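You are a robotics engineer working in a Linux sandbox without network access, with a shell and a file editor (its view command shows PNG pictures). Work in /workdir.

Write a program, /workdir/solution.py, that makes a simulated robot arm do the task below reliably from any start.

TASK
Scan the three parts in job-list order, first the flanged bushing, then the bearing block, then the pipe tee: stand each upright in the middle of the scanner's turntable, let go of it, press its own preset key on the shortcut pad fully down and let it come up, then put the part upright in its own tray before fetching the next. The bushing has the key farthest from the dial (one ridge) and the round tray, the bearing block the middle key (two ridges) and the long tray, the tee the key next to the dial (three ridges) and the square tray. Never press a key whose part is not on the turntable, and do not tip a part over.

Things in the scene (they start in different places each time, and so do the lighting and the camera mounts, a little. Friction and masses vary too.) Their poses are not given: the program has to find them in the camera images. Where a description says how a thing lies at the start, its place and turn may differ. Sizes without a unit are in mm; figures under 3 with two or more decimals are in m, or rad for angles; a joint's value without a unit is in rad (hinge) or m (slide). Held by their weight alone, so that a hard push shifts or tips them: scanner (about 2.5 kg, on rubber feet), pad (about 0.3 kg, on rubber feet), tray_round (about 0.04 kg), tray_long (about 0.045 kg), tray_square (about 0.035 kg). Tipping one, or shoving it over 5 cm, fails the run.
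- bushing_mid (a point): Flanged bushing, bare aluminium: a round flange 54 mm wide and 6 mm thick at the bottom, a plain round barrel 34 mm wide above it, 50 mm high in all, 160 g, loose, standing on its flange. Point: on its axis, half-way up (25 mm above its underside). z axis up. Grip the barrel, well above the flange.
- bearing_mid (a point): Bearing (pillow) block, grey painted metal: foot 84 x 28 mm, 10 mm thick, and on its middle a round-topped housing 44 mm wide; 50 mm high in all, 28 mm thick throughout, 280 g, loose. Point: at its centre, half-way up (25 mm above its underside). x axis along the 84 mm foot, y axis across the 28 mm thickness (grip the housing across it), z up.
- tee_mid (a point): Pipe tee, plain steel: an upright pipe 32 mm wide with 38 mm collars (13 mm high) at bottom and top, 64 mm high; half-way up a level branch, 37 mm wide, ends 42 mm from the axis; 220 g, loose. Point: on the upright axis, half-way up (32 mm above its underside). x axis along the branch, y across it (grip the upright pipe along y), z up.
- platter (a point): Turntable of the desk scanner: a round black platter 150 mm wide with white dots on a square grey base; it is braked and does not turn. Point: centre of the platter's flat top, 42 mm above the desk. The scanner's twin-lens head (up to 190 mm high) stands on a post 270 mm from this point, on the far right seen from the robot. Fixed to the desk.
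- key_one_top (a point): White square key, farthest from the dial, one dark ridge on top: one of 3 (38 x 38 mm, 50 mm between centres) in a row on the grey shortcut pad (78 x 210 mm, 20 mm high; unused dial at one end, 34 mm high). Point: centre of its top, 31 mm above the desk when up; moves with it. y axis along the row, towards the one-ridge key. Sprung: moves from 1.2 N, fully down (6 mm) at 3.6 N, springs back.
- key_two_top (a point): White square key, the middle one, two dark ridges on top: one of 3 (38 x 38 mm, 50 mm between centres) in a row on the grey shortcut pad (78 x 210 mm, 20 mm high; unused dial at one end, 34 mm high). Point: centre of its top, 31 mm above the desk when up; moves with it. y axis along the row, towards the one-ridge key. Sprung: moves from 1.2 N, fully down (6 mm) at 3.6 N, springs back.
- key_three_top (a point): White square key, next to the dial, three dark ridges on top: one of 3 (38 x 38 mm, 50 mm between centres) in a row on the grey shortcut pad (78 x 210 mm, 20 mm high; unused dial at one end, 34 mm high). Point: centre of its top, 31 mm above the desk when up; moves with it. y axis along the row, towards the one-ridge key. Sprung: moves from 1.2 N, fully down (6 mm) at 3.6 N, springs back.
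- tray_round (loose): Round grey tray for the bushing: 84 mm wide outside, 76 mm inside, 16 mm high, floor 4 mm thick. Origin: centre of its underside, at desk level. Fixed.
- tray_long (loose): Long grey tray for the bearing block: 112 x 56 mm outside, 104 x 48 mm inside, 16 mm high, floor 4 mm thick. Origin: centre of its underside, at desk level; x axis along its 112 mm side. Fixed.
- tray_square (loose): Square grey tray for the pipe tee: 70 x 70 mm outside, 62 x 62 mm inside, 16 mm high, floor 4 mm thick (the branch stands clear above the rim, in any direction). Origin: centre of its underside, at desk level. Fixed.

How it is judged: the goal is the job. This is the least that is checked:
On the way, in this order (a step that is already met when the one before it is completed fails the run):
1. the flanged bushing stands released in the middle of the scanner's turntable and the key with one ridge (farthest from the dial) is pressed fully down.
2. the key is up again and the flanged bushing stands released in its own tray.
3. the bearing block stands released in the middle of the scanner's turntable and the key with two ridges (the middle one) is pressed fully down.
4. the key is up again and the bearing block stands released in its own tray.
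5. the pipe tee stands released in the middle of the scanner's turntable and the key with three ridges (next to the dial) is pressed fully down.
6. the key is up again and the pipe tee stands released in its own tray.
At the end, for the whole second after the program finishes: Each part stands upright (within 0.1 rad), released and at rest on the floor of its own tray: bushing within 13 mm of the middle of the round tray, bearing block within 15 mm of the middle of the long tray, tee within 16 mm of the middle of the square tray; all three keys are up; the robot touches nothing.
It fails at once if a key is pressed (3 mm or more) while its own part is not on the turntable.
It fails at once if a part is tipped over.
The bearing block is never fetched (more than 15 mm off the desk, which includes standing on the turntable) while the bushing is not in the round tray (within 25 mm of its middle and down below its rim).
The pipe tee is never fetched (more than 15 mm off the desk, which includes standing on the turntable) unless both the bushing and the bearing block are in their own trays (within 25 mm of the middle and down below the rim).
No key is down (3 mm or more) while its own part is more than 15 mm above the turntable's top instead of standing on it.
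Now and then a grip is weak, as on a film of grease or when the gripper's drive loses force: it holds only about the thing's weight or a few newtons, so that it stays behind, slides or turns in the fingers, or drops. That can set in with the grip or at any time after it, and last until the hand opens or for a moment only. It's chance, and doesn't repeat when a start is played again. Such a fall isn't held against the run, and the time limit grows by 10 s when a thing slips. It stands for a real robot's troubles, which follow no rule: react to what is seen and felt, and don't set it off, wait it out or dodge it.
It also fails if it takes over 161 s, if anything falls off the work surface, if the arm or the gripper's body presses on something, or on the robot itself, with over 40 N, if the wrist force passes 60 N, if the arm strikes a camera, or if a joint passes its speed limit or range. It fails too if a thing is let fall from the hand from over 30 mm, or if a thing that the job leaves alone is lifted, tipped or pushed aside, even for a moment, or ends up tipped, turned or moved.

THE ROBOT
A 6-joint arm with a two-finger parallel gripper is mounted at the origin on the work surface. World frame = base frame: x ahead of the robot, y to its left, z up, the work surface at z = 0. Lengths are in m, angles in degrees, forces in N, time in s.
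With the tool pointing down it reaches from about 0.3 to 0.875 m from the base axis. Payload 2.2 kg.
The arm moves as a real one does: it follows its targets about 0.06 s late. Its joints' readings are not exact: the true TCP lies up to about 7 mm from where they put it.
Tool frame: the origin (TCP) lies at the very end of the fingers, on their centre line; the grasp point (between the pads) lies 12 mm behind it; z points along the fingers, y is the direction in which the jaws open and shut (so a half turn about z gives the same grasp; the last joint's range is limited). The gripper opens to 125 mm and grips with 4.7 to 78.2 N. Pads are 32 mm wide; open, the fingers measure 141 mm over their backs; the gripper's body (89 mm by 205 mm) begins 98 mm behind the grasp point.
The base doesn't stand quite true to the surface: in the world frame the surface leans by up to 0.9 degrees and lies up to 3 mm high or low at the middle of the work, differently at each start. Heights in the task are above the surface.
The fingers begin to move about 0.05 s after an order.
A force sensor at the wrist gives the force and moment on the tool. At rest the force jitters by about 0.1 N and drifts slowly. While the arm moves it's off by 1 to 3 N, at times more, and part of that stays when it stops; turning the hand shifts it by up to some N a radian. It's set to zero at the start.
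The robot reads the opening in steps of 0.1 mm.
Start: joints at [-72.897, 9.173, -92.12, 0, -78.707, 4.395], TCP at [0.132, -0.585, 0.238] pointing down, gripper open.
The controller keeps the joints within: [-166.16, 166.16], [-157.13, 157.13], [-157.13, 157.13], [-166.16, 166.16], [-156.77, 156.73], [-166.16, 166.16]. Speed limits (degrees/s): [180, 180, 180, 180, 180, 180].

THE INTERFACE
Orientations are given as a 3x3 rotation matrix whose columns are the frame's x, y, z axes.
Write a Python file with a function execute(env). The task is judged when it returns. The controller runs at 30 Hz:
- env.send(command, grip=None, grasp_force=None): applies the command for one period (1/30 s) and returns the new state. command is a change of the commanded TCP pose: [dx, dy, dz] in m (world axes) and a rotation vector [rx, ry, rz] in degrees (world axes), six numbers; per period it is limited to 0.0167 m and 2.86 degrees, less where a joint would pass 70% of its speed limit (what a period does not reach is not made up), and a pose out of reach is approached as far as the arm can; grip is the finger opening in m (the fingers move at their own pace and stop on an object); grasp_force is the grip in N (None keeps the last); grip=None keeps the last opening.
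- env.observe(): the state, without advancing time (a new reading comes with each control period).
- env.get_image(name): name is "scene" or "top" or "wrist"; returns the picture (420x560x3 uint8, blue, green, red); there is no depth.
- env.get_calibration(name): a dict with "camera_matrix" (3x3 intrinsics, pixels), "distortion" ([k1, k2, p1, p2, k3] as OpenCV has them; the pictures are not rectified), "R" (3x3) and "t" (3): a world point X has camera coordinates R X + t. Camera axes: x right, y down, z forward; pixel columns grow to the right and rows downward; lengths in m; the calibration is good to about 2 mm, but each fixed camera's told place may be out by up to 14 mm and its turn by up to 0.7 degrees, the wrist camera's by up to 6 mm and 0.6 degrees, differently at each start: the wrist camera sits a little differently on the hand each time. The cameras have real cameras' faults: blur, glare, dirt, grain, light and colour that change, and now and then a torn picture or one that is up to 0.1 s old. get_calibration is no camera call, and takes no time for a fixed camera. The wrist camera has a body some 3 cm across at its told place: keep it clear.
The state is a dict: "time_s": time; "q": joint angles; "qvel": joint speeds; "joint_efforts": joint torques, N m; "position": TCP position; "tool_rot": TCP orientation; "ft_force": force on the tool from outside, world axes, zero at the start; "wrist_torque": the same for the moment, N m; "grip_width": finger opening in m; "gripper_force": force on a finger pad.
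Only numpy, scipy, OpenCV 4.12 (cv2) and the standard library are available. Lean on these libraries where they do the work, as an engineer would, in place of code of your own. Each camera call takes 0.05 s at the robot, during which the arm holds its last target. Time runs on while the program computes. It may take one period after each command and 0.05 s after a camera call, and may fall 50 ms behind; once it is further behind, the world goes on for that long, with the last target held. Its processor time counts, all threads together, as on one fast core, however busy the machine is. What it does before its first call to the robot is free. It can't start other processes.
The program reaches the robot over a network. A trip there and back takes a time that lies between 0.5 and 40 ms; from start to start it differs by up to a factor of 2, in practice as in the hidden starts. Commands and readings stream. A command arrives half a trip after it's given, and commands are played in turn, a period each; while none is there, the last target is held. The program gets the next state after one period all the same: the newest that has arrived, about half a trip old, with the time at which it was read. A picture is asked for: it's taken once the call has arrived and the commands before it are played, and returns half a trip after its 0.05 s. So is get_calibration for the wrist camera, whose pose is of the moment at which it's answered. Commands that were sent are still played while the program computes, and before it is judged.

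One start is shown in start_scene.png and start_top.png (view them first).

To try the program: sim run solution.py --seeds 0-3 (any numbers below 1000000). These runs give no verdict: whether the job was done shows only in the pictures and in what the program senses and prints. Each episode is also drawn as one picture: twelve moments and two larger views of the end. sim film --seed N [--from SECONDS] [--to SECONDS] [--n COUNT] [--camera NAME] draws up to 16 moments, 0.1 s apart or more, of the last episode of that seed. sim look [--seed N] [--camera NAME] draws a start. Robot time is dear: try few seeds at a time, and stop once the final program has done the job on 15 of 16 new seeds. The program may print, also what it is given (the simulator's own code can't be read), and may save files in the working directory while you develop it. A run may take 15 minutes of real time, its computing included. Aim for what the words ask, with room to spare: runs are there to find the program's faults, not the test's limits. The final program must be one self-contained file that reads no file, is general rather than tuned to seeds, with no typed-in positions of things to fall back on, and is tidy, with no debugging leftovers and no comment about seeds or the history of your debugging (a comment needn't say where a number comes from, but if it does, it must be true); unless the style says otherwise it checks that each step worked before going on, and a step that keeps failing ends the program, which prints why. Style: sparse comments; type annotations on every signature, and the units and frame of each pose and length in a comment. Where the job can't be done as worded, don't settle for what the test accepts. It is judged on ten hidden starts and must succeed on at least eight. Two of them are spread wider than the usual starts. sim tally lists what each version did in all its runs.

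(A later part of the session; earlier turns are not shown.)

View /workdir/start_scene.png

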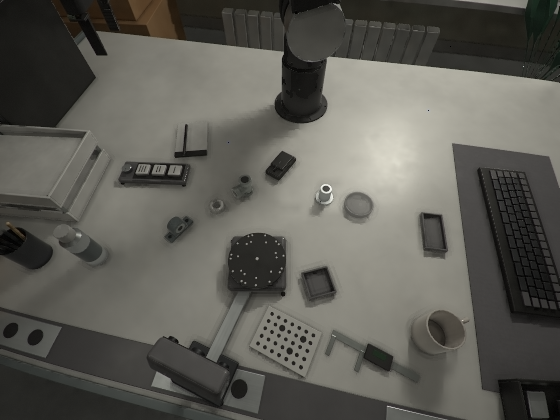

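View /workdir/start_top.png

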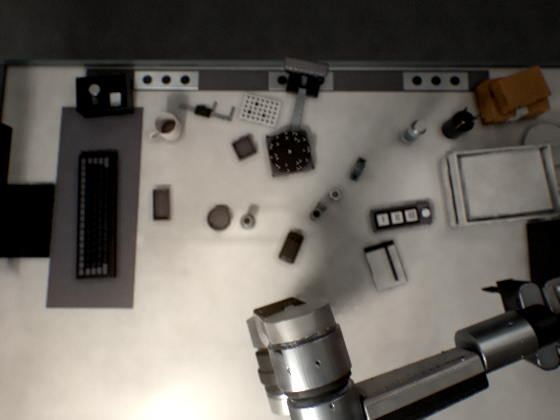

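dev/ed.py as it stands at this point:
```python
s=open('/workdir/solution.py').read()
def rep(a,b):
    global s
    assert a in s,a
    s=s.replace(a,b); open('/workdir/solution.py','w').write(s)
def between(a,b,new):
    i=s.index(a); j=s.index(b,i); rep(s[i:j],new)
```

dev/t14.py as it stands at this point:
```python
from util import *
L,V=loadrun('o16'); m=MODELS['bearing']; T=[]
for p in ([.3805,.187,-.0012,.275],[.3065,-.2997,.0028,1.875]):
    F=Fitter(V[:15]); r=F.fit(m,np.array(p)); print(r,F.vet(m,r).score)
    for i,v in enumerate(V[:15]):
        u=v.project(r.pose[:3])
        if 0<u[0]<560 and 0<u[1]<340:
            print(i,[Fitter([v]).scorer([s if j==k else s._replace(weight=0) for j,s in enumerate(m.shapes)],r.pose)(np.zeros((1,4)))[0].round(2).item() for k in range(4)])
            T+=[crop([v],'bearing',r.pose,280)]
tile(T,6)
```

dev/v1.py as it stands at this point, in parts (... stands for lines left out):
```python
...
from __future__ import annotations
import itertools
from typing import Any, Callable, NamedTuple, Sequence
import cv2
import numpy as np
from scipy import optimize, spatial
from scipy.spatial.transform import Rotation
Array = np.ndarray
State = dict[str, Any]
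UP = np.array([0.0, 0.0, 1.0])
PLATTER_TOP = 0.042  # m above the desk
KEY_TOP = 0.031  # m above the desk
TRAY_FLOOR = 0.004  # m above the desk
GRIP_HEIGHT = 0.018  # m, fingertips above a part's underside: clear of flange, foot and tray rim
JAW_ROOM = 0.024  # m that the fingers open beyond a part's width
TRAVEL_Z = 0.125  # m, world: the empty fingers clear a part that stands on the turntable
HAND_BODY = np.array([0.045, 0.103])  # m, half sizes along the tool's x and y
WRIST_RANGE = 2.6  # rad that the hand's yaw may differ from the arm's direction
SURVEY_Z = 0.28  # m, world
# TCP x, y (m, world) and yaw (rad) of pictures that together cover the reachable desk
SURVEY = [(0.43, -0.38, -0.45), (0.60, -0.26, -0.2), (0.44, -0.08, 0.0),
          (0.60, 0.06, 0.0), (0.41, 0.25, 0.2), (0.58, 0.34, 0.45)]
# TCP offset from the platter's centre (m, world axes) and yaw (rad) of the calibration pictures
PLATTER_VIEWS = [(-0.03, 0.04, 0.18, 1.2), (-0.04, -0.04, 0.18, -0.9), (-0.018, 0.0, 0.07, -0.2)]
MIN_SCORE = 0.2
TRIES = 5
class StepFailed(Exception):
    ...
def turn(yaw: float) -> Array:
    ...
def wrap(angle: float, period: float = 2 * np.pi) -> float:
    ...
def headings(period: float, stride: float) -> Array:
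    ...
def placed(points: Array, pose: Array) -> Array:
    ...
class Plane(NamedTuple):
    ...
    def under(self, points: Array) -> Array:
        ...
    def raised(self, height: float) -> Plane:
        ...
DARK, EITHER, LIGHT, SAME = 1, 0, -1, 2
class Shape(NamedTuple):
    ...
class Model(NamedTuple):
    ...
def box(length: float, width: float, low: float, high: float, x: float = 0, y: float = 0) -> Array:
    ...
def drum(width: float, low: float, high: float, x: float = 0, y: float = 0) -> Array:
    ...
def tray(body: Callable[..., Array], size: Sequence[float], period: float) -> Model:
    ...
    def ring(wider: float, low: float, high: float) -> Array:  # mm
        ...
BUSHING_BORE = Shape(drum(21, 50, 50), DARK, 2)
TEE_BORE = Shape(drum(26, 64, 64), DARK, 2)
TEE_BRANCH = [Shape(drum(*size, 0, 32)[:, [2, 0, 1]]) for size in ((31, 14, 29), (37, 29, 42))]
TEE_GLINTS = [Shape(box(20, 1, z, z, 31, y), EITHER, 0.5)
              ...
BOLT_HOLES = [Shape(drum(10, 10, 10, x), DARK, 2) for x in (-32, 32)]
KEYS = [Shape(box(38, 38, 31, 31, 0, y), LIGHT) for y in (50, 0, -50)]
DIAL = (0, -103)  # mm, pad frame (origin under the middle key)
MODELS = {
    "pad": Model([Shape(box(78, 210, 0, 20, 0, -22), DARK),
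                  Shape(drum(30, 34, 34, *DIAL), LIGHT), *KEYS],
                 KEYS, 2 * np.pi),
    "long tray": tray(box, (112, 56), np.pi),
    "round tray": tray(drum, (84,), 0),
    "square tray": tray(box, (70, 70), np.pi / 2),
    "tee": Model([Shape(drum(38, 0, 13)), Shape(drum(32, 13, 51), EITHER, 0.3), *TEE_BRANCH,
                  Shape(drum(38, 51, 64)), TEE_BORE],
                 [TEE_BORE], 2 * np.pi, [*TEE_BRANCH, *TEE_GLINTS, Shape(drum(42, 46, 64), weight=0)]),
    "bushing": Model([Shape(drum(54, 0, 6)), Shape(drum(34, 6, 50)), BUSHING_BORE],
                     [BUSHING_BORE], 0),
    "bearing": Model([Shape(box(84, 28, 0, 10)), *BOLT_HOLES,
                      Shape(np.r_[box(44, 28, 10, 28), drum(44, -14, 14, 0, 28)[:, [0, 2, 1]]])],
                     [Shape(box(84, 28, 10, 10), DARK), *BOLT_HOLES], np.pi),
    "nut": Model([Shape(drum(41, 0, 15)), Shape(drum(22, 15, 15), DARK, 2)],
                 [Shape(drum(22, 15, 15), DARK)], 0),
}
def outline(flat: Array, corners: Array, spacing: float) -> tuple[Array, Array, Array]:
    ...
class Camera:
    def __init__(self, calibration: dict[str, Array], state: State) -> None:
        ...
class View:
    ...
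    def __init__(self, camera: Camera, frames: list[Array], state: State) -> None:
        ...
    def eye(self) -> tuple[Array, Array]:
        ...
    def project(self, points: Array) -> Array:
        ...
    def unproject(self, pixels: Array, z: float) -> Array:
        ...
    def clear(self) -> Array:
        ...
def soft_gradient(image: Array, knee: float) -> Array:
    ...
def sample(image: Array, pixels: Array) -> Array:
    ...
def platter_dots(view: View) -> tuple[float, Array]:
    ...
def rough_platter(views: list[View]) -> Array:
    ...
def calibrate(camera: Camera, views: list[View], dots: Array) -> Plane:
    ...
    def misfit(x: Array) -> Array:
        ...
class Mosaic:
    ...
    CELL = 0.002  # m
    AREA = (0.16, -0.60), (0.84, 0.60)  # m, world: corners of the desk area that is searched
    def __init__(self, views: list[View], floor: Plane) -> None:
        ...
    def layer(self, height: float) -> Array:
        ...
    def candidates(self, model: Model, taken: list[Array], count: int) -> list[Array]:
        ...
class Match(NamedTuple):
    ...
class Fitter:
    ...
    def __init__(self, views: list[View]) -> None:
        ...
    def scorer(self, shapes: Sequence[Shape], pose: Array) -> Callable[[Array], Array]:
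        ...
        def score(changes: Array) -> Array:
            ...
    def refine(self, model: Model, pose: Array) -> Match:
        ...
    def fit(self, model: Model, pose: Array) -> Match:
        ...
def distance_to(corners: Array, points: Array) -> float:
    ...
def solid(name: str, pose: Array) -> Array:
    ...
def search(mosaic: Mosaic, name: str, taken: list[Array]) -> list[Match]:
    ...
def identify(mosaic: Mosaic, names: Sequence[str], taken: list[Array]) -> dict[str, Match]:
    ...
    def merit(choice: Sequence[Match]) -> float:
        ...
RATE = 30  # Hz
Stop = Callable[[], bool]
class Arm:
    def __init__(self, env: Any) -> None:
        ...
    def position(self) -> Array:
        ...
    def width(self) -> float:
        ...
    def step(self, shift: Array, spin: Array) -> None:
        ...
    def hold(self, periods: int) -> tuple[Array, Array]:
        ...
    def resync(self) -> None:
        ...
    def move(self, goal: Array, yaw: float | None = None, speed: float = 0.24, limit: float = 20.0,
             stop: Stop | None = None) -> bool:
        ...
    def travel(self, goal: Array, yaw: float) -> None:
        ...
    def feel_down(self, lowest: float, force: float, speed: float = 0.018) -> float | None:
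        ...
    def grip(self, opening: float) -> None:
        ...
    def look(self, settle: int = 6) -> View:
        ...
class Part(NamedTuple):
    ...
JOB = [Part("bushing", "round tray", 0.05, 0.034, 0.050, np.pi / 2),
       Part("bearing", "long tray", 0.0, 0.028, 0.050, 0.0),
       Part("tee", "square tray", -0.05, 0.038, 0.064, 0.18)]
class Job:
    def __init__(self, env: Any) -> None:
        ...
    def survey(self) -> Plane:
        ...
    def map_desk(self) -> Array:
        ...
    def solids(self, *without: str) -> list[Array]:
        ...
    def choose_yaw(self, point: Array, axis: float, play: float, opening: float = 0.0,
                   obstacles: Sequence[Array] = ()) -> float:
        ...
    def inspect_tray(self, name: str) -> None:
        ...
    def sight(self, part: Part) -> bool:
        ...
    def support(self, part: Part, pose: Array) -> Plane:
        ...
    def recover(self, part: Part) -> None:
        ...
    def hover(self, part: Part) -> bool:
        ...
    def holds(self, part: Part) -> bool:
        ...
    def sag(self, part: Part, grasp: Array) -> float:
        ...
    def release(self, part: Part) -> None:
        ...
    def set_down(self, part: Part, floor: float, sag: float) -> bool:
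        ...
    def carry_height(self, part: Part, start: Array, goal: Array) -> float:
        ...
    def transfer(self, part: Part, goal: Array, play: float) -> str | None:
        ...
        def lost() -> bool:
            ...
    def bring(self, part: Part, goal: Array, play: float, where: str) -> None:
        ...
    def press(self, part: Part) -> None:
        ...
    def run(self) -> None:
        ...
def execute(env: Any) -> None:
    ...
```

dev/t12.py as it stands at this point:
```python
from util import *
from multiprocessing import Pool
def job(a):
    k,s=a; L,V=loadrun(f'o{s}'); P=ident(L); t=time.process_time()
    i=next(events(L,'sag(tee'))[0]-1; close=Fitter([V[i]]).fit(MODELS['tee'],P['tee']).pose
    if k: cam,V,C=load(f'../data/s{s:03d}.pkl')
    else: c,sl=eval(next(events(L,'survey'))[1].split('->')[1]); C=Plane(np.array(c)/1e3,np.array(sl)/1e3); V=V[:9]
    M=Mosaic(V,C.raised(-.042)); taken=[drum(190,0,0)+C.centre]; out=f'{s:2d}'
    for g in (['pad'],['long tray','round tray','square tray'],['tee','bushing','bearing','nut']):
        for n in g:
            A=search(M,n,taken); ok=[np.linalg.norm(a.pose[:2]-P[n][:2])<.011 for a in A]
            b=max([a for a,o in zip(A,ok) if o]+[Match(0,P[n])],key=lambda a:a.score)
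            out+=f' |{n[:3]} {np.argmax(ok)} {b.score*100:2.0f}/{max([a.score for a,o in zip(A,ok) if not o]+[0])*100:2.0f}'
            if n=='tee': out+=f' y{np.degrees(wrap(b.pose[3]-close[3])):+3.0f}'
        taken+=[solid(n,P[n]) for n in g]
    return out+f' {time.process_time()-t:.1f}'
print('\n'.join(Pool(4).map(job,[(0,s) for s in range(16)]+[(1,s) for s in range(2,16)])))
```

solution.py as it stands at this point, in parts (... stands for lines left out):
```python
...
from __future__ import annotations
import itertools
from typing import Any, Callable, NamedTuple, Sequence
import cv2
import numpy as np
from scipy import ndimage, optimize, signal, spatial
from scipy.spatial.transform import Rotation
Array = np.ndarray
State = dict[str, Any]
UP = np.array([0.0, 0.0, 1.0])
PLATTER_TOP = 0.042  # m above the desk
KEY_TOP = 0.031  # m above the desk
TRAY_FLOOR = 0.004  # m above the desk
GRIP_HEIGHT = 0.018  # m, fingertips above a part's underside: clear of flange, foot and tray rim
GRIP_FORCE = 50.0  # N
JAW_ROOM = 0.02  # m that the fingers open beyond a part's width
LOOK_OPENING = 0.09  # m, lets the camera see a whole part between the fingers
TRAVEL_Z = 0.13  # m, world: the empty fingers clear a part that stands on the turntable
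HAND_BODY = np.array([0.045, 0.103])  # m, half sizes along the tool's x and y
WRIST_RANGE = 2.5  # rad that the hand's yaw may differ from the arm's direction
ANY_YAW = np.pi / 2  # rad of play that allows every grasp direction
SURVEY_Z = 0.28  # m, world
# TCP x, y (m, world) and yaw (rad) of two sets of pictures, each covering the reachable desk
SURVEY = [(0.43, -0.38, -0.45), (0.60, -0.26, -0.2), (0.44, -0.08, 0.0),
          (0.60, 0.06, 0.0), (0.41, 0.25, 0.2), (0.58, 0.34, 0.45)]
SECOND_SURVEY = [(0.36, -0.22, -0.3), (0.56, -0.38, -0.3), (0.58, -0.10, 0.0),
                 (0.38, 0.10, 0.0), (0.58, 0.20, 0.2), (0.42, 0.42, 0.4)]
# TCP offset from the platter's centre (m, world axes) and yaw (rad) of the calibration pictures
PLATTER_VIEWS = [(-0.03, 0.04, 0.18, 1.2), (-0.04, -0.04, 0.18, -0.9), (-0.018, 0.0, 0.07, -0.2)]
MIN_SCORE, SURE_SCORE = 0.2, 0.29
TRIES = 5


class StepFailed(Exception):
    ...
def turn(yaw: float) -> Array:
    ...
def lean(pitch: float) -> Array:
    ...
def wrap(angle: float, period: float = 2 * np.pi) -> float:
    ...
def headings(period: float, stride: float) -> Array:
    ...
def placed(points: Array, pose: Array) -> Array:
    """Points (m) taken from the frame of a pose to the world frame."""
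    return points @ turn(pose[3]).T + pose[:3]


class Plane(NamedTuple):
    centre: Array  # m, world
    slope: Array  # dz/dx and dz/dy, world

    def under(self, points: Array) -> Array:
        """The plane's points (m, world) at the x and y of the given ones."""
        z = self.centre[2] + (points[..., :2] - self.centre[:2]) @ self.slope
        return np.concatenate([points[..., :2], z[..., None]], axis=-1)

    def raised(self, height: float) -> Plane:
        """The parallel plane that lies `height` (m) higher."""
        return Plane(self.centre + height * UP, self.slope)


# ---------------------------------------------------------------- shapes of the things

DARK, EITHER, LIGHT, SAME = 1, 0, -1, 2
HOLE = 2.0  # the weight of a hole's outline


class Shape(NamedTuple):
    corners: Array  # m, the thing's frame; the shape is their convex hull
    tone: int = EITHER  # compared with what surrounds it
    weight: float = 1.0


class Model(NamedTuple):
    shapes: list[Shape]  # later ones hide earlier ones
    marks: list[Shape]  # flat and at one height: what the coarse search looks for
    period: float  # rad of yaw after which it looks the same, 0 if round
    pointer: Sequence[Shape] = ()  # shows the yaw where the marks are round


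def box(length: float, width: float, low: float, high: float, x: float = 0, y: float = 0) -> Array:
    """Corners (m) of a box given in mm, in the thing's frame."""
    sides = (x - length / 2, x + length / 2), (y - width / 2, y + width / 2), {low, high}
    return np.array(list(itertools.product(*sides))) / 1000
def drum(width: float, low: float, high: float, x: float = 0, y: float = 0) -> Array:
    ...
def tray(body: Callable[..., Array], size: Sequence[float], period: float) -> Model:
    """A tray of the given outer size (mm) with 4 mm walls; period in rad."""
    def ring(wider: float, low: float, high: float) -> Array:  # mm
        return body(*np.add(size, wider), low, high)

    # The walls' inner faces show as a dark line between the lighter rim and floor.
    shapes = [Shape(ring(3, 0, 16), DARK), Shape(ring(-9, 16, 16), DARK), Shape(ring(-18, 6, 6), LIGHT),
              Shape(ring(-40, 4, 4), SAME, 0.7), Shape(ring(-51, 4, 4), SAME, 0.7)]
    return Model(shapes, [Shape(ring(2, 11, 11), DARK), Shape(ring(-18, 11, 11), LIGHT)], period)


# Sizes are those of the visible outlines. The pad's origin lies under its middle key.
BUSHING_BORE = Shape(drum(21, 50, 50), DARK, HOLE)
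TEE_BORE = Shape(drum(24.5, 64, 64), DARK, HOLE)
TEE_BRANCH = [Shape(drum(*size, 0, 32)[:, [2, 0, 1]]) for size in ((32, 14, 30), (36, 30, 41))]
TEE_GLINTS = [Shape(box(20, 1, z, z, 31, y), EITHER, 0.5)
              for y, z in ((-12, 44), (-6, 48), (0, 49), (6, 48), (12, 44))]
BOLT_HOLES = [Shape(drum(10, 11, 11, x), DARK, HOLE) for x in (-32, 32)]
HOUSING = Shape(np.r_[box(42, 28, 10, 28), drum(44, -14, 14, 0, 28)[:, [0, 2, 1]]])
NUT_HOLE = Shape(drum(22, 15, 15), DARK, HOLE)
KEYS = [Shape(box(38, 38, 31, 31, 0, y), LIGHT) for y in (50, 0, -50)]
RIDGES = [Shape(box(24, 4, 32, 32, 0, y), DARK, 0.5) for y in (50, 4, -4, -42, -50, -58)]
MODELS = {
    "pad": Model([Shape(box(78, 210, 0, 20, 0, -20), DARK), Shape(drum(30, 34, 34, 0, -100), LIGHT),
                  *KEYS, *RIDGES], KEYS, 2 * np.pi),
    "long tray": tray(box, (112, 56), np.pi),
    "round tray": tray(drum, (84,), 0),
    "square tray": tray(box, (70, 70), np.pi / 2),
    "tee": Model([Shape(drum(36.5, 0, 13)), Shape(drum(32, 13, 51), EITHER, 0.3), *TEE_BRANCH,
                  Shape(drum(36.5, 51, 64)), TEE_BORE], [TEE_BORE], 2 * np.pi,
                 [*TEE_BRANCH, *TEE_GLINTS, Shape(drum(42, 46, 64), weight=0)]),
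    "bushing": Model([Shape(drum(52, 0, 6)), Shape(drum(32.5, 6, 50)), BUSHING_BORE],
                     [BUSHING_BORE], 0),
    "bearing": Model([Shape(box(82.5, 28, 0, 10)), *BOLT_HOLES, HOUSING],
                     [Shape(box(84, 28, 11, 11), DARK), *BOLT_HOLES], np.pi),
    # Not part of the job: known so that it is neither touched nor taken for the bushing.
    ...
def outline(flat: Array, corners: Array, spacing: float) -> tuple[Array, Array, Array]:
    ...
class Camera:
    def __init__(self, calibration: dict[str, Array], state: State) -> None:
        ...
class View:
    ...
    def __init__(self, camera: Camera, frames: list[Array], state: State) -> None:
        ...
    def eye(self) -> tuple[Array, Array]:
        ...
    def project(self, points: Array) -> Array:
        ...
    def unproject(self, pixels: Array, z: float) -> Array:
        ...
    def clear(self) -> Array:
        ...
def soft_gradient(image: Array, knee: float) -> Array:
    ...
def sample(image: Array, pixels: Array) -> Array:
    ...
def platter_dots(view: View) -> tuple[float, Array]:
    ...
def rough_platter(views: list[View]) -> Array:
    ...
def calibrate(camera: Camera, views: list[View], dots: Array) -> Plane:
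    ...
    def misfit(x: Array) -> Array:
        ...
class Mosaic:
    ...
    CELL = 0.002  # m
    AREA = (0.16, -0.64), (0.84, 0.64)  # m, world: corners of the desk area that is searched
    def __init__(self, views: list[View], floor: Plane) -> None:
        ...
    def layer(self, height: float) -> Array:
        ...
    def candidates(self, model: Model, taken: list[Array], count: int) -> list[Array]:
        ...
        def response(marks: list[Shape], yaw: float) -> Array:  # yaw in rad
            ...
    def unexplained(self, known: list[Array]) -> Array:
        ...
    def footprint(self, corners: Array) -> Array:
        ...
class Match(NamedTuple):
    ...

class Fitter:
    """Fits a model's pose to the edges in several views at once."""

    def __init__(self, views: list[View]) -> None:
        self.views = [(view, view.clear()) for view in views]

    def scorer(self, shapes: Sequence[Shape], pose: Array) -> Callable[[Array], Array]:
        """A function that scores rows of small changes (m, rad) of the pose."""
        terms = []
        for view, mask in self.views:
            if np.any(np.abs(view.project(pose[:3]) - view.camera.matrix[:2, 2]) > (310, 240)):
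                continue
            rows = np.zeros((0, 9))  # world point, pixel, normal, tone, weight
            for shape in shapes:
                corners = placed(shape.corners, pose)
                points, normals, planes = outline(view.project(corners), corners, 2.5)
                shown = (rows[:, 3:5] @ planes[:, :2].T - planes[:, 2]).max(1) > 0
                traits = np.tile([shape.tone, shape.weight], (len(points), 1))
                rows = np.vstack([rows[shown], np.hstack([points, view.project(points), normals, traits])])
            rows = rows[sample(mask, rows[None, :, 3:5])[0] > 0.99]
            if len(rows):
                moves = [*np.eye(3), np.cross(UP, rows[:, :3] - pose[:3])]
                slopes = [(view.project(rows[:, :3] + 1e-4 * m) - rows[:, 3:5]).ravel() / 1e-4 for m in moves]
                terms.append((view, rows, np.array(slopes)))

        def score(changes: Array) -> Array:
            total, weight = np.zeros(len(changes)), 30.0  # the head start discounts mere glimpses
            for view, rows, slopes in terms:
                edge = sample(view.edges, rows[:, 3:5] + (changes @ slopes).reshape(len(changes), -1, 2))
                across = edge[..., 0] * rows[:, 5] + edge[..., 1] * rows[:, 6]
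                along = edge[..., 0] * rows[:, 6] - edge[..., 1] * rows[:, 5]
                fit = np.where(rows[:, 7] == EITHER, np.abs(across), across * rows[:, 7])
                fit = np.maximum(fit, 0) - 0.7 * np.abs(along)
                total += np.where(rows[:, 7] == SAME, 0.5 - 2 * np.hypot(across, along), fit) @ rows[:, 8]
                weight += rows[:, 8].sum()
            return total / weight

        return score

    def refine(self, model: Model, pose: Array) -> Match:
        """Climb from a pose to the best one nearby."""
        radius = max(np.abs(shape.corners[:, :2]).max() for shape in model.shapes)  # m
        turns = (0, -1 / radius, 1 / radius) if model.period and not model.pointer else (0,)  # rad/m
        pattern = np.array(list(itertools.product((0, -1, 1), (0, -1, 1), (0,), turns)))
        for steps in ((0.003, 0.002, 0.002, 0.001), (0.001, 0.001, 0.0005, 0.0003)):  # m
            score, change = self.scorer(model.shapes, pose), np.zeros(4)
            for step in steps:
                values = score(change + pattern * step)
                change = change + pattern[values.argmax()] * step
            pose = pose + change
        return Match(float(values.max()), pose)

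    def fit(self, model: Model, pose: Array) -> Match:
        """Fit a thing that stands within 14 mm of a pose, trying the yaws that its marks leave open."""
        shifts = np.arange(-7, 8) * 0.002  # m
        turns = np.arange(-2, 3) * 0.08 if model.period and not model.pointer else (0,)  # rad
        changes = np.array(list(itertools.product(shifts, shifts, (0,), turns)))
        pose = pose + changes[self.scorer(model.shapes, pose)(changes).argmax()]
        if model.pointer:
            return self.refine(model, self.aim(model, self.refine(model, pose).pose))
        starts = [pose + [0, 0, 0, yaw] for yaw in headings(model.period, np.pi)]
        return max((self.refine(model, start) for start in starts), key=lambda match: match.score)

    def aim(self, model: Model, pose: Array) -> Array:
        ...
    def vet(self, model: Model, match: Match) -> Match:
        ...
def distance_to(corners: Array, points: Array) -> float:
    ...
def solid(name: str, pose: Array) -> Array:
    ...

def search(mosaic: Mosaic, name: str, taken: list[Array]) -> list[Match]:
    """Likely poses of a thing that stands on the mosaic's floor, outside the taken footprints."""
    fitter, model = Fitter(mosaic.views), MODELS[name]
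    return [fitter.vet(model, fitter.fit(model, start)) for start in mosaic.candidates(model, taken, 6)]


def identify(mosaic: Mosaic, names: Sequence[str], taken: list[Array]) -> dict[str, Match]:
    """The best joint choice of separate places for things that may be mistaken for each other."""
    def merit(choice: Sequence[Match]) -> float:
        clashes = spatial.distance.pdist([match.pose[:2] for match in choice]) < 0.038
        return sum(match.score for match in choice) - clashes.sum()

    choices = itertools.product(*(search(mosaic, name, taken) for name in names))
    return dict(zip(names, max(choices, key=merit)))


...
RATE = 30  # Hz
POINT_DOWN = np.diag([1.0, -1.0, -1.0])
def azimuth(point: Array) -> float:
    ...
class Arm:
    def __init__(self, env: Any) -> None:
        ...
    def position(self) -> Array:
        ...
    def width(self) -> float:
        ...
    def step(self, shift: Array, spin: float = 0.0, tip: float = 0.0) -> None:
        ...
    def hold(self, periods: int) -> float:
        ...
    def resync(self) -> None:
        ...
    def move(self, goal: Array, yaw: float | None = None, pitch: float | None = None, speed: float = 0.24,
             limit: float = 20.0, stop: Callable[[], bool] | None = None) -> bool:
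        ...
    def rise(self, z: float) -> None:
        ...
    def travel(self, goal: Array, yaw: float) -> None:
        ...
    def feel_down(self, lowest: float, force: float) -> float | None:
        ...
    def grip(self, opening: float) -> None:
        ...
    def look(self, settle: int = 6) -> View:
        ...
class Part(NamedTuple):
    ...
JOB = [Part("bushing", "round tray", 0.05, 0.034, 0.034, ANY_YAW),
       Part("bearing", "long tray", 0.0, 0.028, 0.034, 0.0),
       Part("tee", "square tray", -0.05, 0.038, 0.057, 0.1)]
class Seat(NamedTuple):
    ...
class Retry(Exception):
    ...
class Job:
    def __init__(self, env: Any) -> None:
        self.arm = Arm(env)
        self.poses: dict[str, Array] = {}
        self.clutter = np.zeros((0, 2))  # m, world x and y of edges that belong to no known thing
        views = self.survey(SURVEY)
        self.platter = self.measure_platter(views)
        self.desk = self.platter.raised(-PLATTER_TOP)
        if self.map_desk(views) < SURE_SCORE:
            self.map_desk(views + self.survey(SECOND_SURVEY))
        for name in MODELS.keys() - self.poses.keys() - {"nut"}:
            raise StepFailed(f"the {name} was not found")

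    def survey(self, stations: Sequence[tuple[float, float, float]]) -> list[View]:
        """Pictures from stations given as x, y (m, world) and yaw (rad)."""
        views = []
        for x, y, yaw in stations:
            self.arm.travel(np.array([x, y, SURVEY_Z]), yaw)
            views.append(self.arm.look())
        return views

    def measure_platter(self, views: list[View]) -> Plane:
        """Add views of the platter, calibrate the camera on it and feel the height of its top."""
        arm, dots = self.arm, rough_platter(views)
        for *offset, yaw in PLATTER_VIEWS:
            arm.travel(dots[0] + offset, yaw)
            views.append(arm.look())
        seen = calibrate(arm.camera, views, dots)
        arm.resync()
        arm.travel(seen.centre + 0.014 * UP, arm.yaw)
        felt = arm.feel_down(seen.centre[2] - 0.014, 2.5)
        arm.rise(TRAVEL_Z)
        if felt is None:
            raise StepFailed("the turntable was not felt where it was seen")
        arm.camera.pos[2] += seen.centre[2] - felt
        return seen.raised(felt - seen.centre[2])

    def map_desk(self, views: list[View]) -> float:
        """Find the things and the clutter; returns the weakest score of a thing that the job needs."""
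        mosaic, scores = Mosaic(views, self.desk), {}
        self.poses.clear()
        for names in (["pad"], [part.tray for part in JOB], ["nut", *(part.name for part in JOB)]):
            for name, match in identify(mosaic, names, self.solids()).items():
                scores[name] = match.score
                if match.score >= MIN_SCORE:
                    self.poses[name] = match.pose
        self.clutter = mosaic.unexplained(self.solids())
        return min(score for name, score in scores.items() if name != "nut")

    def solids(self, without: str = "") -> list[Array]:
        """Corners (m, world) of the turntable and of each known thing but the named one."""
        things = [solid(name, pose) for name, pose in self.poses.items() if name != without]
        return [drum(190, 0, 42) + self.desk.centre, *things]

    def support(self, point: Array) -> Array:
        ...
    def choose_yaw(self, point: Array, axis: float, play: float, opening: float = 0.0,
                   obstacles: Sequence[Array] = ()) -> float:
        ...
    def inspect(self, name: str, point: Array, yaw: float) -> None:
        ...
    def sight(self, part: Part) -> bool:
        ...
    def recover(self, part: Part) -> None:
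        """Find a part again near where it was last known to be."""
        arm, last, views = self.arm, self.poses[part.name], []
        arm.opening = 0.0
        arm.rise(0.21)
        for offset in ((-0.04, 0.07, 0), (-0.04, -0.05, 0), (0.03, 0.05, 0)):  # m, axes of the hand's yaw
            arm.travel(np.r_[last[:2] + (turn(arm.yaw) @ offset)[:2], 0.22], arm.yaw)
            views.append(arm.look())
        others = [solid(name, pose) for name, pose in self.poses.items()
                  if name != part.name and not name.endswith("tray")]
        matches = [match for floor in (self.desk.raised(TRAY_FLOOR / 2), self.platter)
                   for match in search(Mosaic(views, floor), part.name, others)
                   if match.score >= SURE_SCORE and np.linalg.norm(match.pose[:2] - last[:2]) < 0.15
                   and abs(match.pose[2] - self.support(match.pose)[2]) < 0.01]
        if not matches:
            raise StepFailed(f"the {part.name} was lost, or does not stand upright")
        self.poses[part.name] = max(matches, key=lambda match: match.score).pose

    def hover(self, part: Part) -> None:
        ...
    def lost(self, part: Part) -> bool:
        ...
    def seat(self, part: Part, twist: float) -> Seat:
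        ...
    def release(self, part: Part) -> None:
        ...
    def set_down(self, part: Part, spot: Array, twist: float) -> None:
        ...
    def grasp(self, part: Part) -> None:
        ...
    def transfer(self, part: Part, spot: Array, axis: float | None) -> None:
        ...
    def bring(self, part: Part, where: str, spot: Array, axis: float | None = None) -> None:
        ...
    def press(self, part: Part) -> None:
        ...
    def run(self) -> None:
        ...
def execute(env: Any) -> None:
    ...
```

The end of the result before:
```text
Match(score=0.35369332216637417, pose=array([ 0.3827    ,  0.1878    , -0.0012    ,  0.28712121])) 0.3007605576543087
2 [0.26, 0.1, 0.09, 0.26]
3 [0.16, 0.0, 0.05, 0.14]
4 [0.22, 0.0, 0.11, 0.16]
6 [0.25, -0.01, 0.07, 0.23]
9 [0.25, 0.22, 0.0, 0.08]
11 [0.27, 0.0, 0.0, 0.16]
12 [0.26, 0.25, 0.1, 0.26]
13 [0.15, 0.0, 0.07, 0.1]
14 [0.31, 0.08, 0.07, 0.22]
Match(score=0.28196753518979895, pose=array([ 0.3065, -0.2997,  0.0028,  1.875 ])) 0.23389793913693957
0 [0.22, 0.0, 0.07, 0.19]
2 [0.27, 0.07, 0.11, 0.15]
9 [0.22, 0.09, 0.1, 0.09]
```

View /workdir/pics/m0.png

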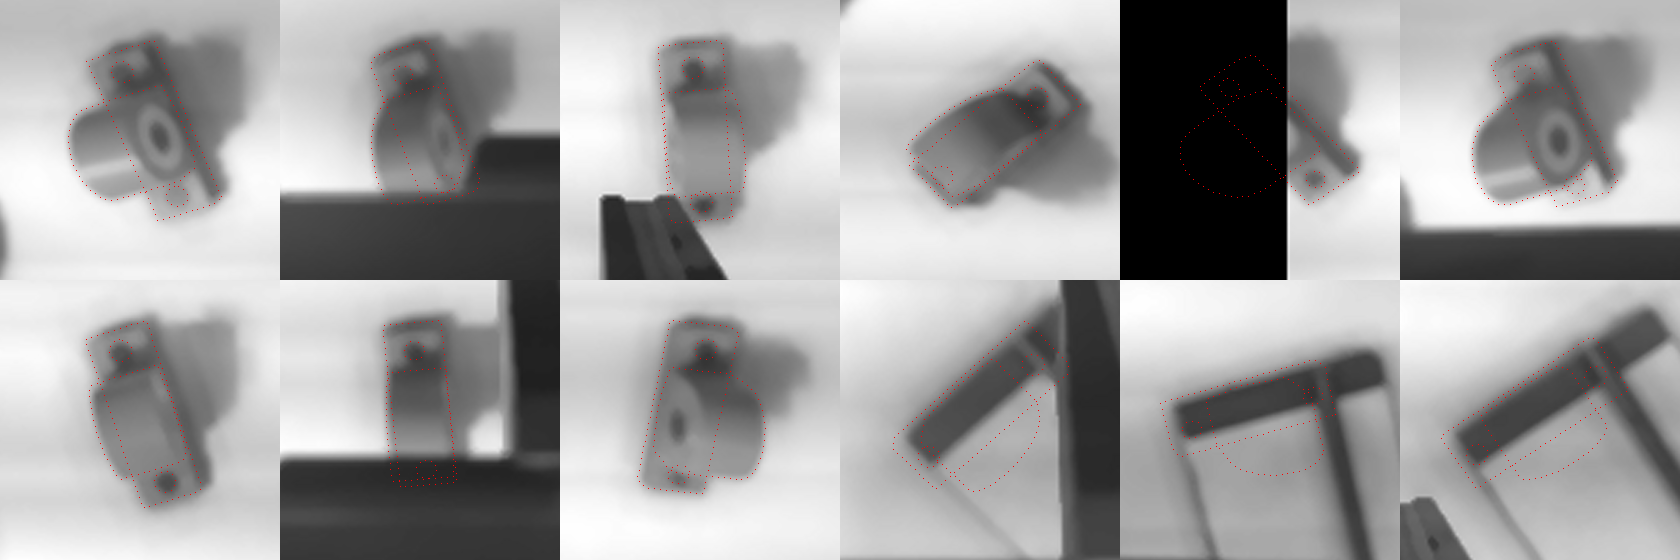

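```bash
cd /workdir/dev; python3 - <<'E'
from ed import *
rep('''    weight: float = 1.0
''','''    weight: float = 1.0
    facing: Array | None = None  # unit normal, the thing's frame, if it is seen from one side only
''')
rep("NUT_HOLE = ",'''SHAFT_BORES = [Shape(drum(width, 14 * side, 14 * side, 0, 28)[:, [0, 2, 1]], tone, HOLE, np.array([0, side, 0]))
               for side in (-1, 1) for width, tone in ((27, LIGHT), (13, DARK))]
NUT_HOLE = ''')
rep("*BOLT_HOLES, HOUSING]","*BOLT_HOLES, HOUSING, *SHAFT_BORES]")
rep('''            for shape in shapes:
''','''            to_eye = (view.eye()[1] - pose[:3]) @ turn(pose[3])  # m, the thing's frame
            for shape in shapes:
                if shape.facing is not None and shape.facing @ to_eye < 0.25 * np.linalg.norm(to_eye):
                    continue
''')
rep("np.arange(-2, 3) * 0.08 if","np.arange(-4, 5) * 0.08 if")
rep('''        pose = pose + changes[self.scorer(model.shapes, pose)(changes).argmax()]
        if model.pointer:''','''        for scale in (1.0, 0.3):
            pose = pose + scale * changes[self.scorer(model.shapes, pose, 6.0)(scale * changes).argmax()]
            changes = changes[::2]
        if model.pointer:''') if 0 else None
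rep('''def scorer(self, shapes: Sequence[Shape], pose: Array) -> Callable[[Array], Array]:
        """A function that scores rows of small changes (m, rad) of the pose."""''','''def scorer(self, shapes: Sequence[Shape], pose: Array, spacing: float = 2.5) -> Callable[[Array], Array]:
        """A function that scores rows of small changes (m, rad) of the pose; spacing in pixels."""''')
rep("outline(view.project(corners), corners, 2.5)","outline(view.project(corners), corners, spacing)")
rep("changes[self.scorer(model.shapes, pose)(changes).argmax()]","changes[self.scorer(model.shapes, pose, 150 * model.radius)(changes).argmax()]")
rep('''where the marks are round
''','''where the marks are round

    @property
    def radius(self) -> float:
        """How far (m) it reaches from its origin."""
        return max(np.abs(shape.corners[:, :2]).max() for shape in self.shapes)
''')
rep('''        radius = max(np.abs(shape.corners[:, :2]).max() for shape in model.shapes)  # m
        turns = (0, -1 / radius, 1 / radius) if''','''        turns = np.array([0, -1, 1]) / model.radius if''')
between("def identify(","\n\n# -----",'''def identify(options: dict[str, list[Match]]) -> dict[str, Match]:
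    """The best joint choice of separate places for things that may be mistaken for each other."""
    def merit(choice: Sequence[Match]) -> float:
        clashes = spatial.distance.pdist([match.pose[:2] for match in choice]) < 0.038
        return sum(match.score for match in choice) - clashes.sum()

    return dict(zip(options, max(itertools.product(*options.values()), key=merit)))
''')
between("SECOND_SURVEY =","# TCP offset","")
rep("of two sets of pictures, each covering the","of pictures that together cover the")
rep("0.2, 0.29","0.2, 0.31")
between("        self.clutter = np.zeros","    def measure_platter",'''        views = self.survey()
        self.platter = self.measure_platter(views)
        self.desk = self.platter.raised(-PLATTER_TOP)
        mosaic = Mosaic(views, self.desk)
        for names in (["pad"], [part.tray for part in JOB], ["nut", *(part.name for part in JOB)]):
            self.locate(mosaic, names)
        self.clutter = mosaic.unexplained(self.solids())

    def survey(self) -> list[View]:
        views = []
        for x, y, yaw in SURVEY:
            self.arm.travel(np.array([x, y, SURVEY_Z]), yaw)
            views.append(self.arm.look())
        return views

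''')
between("    def map_desk","    def solids",'''    def locate(self, mosaic: Mosaic, names: Sequence[str]) -> None:
        """Find the poses of a group of similar things, looking closer where there is doubt."""
        options = {name: search(mosaic, name, self.solids()) for name in names}
        for name, match in identify(options).items():
            if match.score < SURE_SCORE and name != "nut":
                options[name] = self.look_closer(mosaic.views, name, options[name])
        for name, match in identify(options).items():
            if match.score >= MIN_SCORE:
                self.poses[name] = match.pose
            elif name != "nut":
                raise StepFailed(f"the {name} was not found")

    def look_closer(self, views: list[View], name: str, matches: list[Match]) -> list[Match]:
        """Refit the likeliest matches, each with a picture from above it, until one is beyond doubt."""
        arm, model, refitted = self.arm, MODELS[name], []
        arm.rise(SEARCH_Z)
        for match in sorted(matches, key=lambda match: -match.score)[:3]:
            reach = np.linalg.norm(match.pose[:2])  # m
            station = match.pose[:2] * np.clip(reach - 0.04, 0.33, 0.68) / reach
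            arm.travel(np.r_[station, SEARCH_Z], azimuth(station) / 2)
            fitter = Fitter([*views, *[arm.look()] * 2])
            refitted.append(fitter.vet(model, fitter.fit(model, match.pose)))
            if refitted[-1].score > SURE_SCORE + 0.04:
                break
        arm.travel(np.r_[self.platter.centre[:2], SEARCH_Z], 0.0)
        return refitted

''')
rep("SURVEY_Z = 0.28  # m, world\n","SEARCH_Z = 0.22  # m, world: the fingers clear the scanner's head\nSURVEY_Z = 0.28  # m, world\n")
rep("arm.rise(0.21)","arm.rise(SEARCH_Z)"); rep("[:2], 0.22]","[:2], SEARCH_Z]")
rep("if match.score >= SURE_SCORE and np","if match.score >= MIN_SCORE + 0.04 and np")
E
python3 - <<'E'
s=open('t12.py').read()
s=s.replace("    i=next(","    if s==16: P['bearing']=np.array([.3827,.1878,0,.287])\n    close=P['tee']\n    if s<16: i=next(").replace("events(L,'survey')","events(L,'survey' if s<16 else 'measure_pl')").replace("for s in range(16)]","for s in range(20)]")
open('t12.py','w').write(s)
E
sed -i 's/map_desk/look_closer/' wrap.py; OMP_NUM_THREADS=1 python3 t12.py; python3 t14.py | grep Match
```

View /workdir/pics/m0.png

```text
 0 |pad 0 55/39 |lon 0 35/26 |rou 0 43/20 |squ 0 43/21 |tee 0 40/15 y +0 |bus 0 44/22 |bea 1 39/15 |nut 0 40/26 5.5
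 1 |pad 0 61/45 |lon 0 34/28 |rou 0 39/22 |squ 0 39/20 |tee 0 47/15 y +0 |bus 0 41/17 |bea 0 48/15 |nut 0 38/24 5.1
 2 |pad 0 46/30 |lon 0 34/21 |rou 0 41/20 |squ 0 35/21 |tee 0 33/17 y -4 |bus 0 43/22 |bea 0 36/13 |nut 0 33/20 6.1
 3 |pad 0 49/32 |lon 0 42/14 |rou 0 43/18 |squ 0 38/21 |tee 0 40/18 y -6 |bus 0 43/31 |bea 0 48/16 |nut 0 42/23 6.0
 4 |pad 0 52/32 |lon 0 39/14 |rou 0 42/19 |squ 0 43/27 |tee 0 35/18 y+16 |bus 0 45/29 |bea 0 36/15 |nut 0 47/24 5.5
 5 |pad 0 57/40 |lon 0 41/17 |rou 0 45/26 |squ 0 43/23 |tee 0 48/16 y +0 |bus 0 38/13 |bea 0 44/13 |nut 0 40/30 5.7
 6 |pad 0 45/26 |lon 0 31/23 |rou 0 36/20 |squ 0 34/18 |tee 0 38/16 y +0 |bus 0 36/24 |bea 0 34/18 |nut 0 33/24 5.9
 7 |pad 0 57/37 |lon 0 42/19 |rou 0 41/21 |squ 0 42/20 |tee 0 37/16 y +4 |bus 0 41/13 |bea 0 34/18 |nut 0 47/27 5.8
 8 |pad 0 50/31 |lon 0 42/24 |rou 0 40/18 |squ 0 39/19 |tee 0 34/20 y +4 |bus 0 48/28 |bea 0 41/17 |nut 0 40/24 6.2
 9 |pad 0 51/36 |lon 0 40/19 |rou 0 40/26 |squ 0 38/26 |tee 0 33/21 y +2 |bus 0 37/18 |bea 1 33/15 |nut 0 45/23 5.7
10 |pad 0 56/37 |lon 0 41/21 |rou 0 40/21 |squ 0 38/18 |tee 0 38/18 y +0 |bus 0 45/25 |bea 1 38/16 |nut 0 38/28 5.5
11 |pad 0 55/37 |lon 0 43/19 |rou 0 43/20 |squ 0 38/22 |tee 0 36/20 y -2 |bus 0 45/25 |bea 0 42/16 |nut 0 41/26 6.0
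12 |pad 0 60/40 |lon 0 39/16 |rou 0 39/28 |squ 0 40/21 |tee 0 45/19 y +2 |bus 0 43/12 |bea 0 39/17 |nut 0 40/15 5.6
13 |pad 0 55/37 |lon 0 43/19 |rou 0 44/25 |squ 0 44/20 |tee 0 43/18 y +4 |bus 0 38/17 |bea 1 42/15 |nut 0 44/21 5.9
14 |pad 0 58/41 |lon 0 43/20 |rou 0 43/23 |squ 0 35/21 |tee 0 44/21 y +2 |bus 0 42/22 |bea 0 39/18 |nut 0 43/23 5.9
15 |pad 0 60/45 |lon 0 42/29 |rou 0 42/23 |squ 0 38/20 |tee 0 38/15 y +2 |bus 0 43/11 |bea 0 42/19 |nut 0 40/25 5.5
16 |pad 0 57/39 |lon 0 40/21 |rou 0 38/26 |squ 0 40/24 |tee 0 46/11 y -2 |bus 0 40/11 |bea 5 29/14 |nut 0 38/26 5.0
17 |pad 0 58/37 |lon 0 45/22 |rou 0 40/23 |squ 0 44/20 |tee 0 35/18 y +0 |bus 0 38/18 |bea 0 36/18 |nut 0 38/33 5.8
18 |pad 0 48/34 |lon 0 40/20 |rou 0 40/19 |squ 0 33/19 |tee 0 46/18 y -0 |bus 0 44/29 |bea 0 35/14 |nut 0 35/21 5.7
19 |pad 0 55/37 |lon 0 38/21 |rou 0 36/20 |squ 0 40/19 |tee 0 36/15 y -0 |bus 0 35/21 |bea 1 36/14 |nut 0 45/16 5.5
 2 |pad 0 46/30 |lon 0 33/16 |rou 0 40/20 |squ 0 35/21 |tee 0 32/20 y -2 |bus 0 43/21 |bea 0 36/14 |nut 0 35/22 6.0
 3 |pad 0 53/33 |lon 0 41/17 |rou 0 44/18 |squ 0 37/20 |tee 0 38/22 y -6 |bus 0 44/33 |bea 0 48/16 |nut 0 43/23 6.4
 4 |pad 0 52/34 |lon 0 37/17 |rou 0 44/20 |squ 0 41/20 |tee 0 37/18 y +2 |bus 0 44/32 |bea 0 36/17 |nut 0 48/27 6.2
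 5 |pad 0 57/42 |lon 0 43/ 8 |rou 0 44/27 |squ 0 41/22 |tee 0 49/15 y +0 |bus 0 39/23 |bea 0 43/22 |nut 0 40/32 5.9
 6 |pad 0 47/30 |lon 0 30/11 |rou 0 37/20 |squ 0 35/17 |tee 0 42/16 y +4 |bus 0 38/30 |bea 0 35/22 |nut 0 34/24 6.7
 7 |pad 0 55/36 |lon 0 44/17 |rou 0 41/20 |squ 0 41/20 |tee 0 39/15 y +6 |bus 0 43/18 |bea 0 35/22 |nut 0 49/26 6.1
 8 |pad 0 51/32 |lon 0 41/14 |rou 0 39/19 |squ 0 41/18 |tee 0 35/20 y +0 |bus 0 50/27 |bea 0 40/17 |nut 0 42/23 6.5
 9 |pad 0 51/38 |lon 0 39/17 |rou 0 40/26 |squ 0 37/23 |tee 0 36/16 y +4 |bus 0 39/24 |bea 0 32/21 |nut 0 47/23 6.3
10 |pad 0 55/36 |lon 0 39/27 |rou 0 43/19 |squ 0 43/20 |tee 0 36/18 y +2 |bus 0 46/26 |bea 0 40/15 |nut 0 38/30 6.2
11 |pad 0 54/35 |lon 0 42/19 |rou 0 44/21 |squ 0 39/22 |tee 0 38/21 y -4 |bus 0 45/28 |bea 0 42/19 |nut 0 42/28 6.7
12 |pad 0 60/41 |lon 0 40/16 |rou 0 40/29 |squ 0 42/20 |tee 0 46/19 y +2 |bus 0 42/26 |bea 0 38/20 |nut 0 42/28 6.1
13 |pad 0 58/38 |lon 0 44/15 |rou 0 46/27 |squ 0 44/22 |tee 0 45/17 y +4 |bus 0 38/18 |bea 0 42/19 |nut 0 45/23 6.7
14 |pad 0 59/43 |lon 0 43/15 |rou 0 42/24 |squ 0 37/23 |tee 0 40/19 y +2 |bus 0 41/26 |bea 0 40/22 |nut 0 44/25 6.1
15 |pad 0 63/48 |lon 1 42/12 |rou 0 43/23 |squ 0 40/19 |tee 0 40/20 y +2 |bus 0 40/29 |bea 0 38/19 |nut 0 40/25 6.2
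Match(score=0.3564374987974434, pose=array([ 0.3827    ,  0.1877    , -0.0012    ,  0.28712121])) 0.33674454285068234
Match(score=0.1947510431111514, pose=array([ 0.3065    , -0.2997    ,  0.0028    ,  1.86772727])) 0.1484862481538735
```

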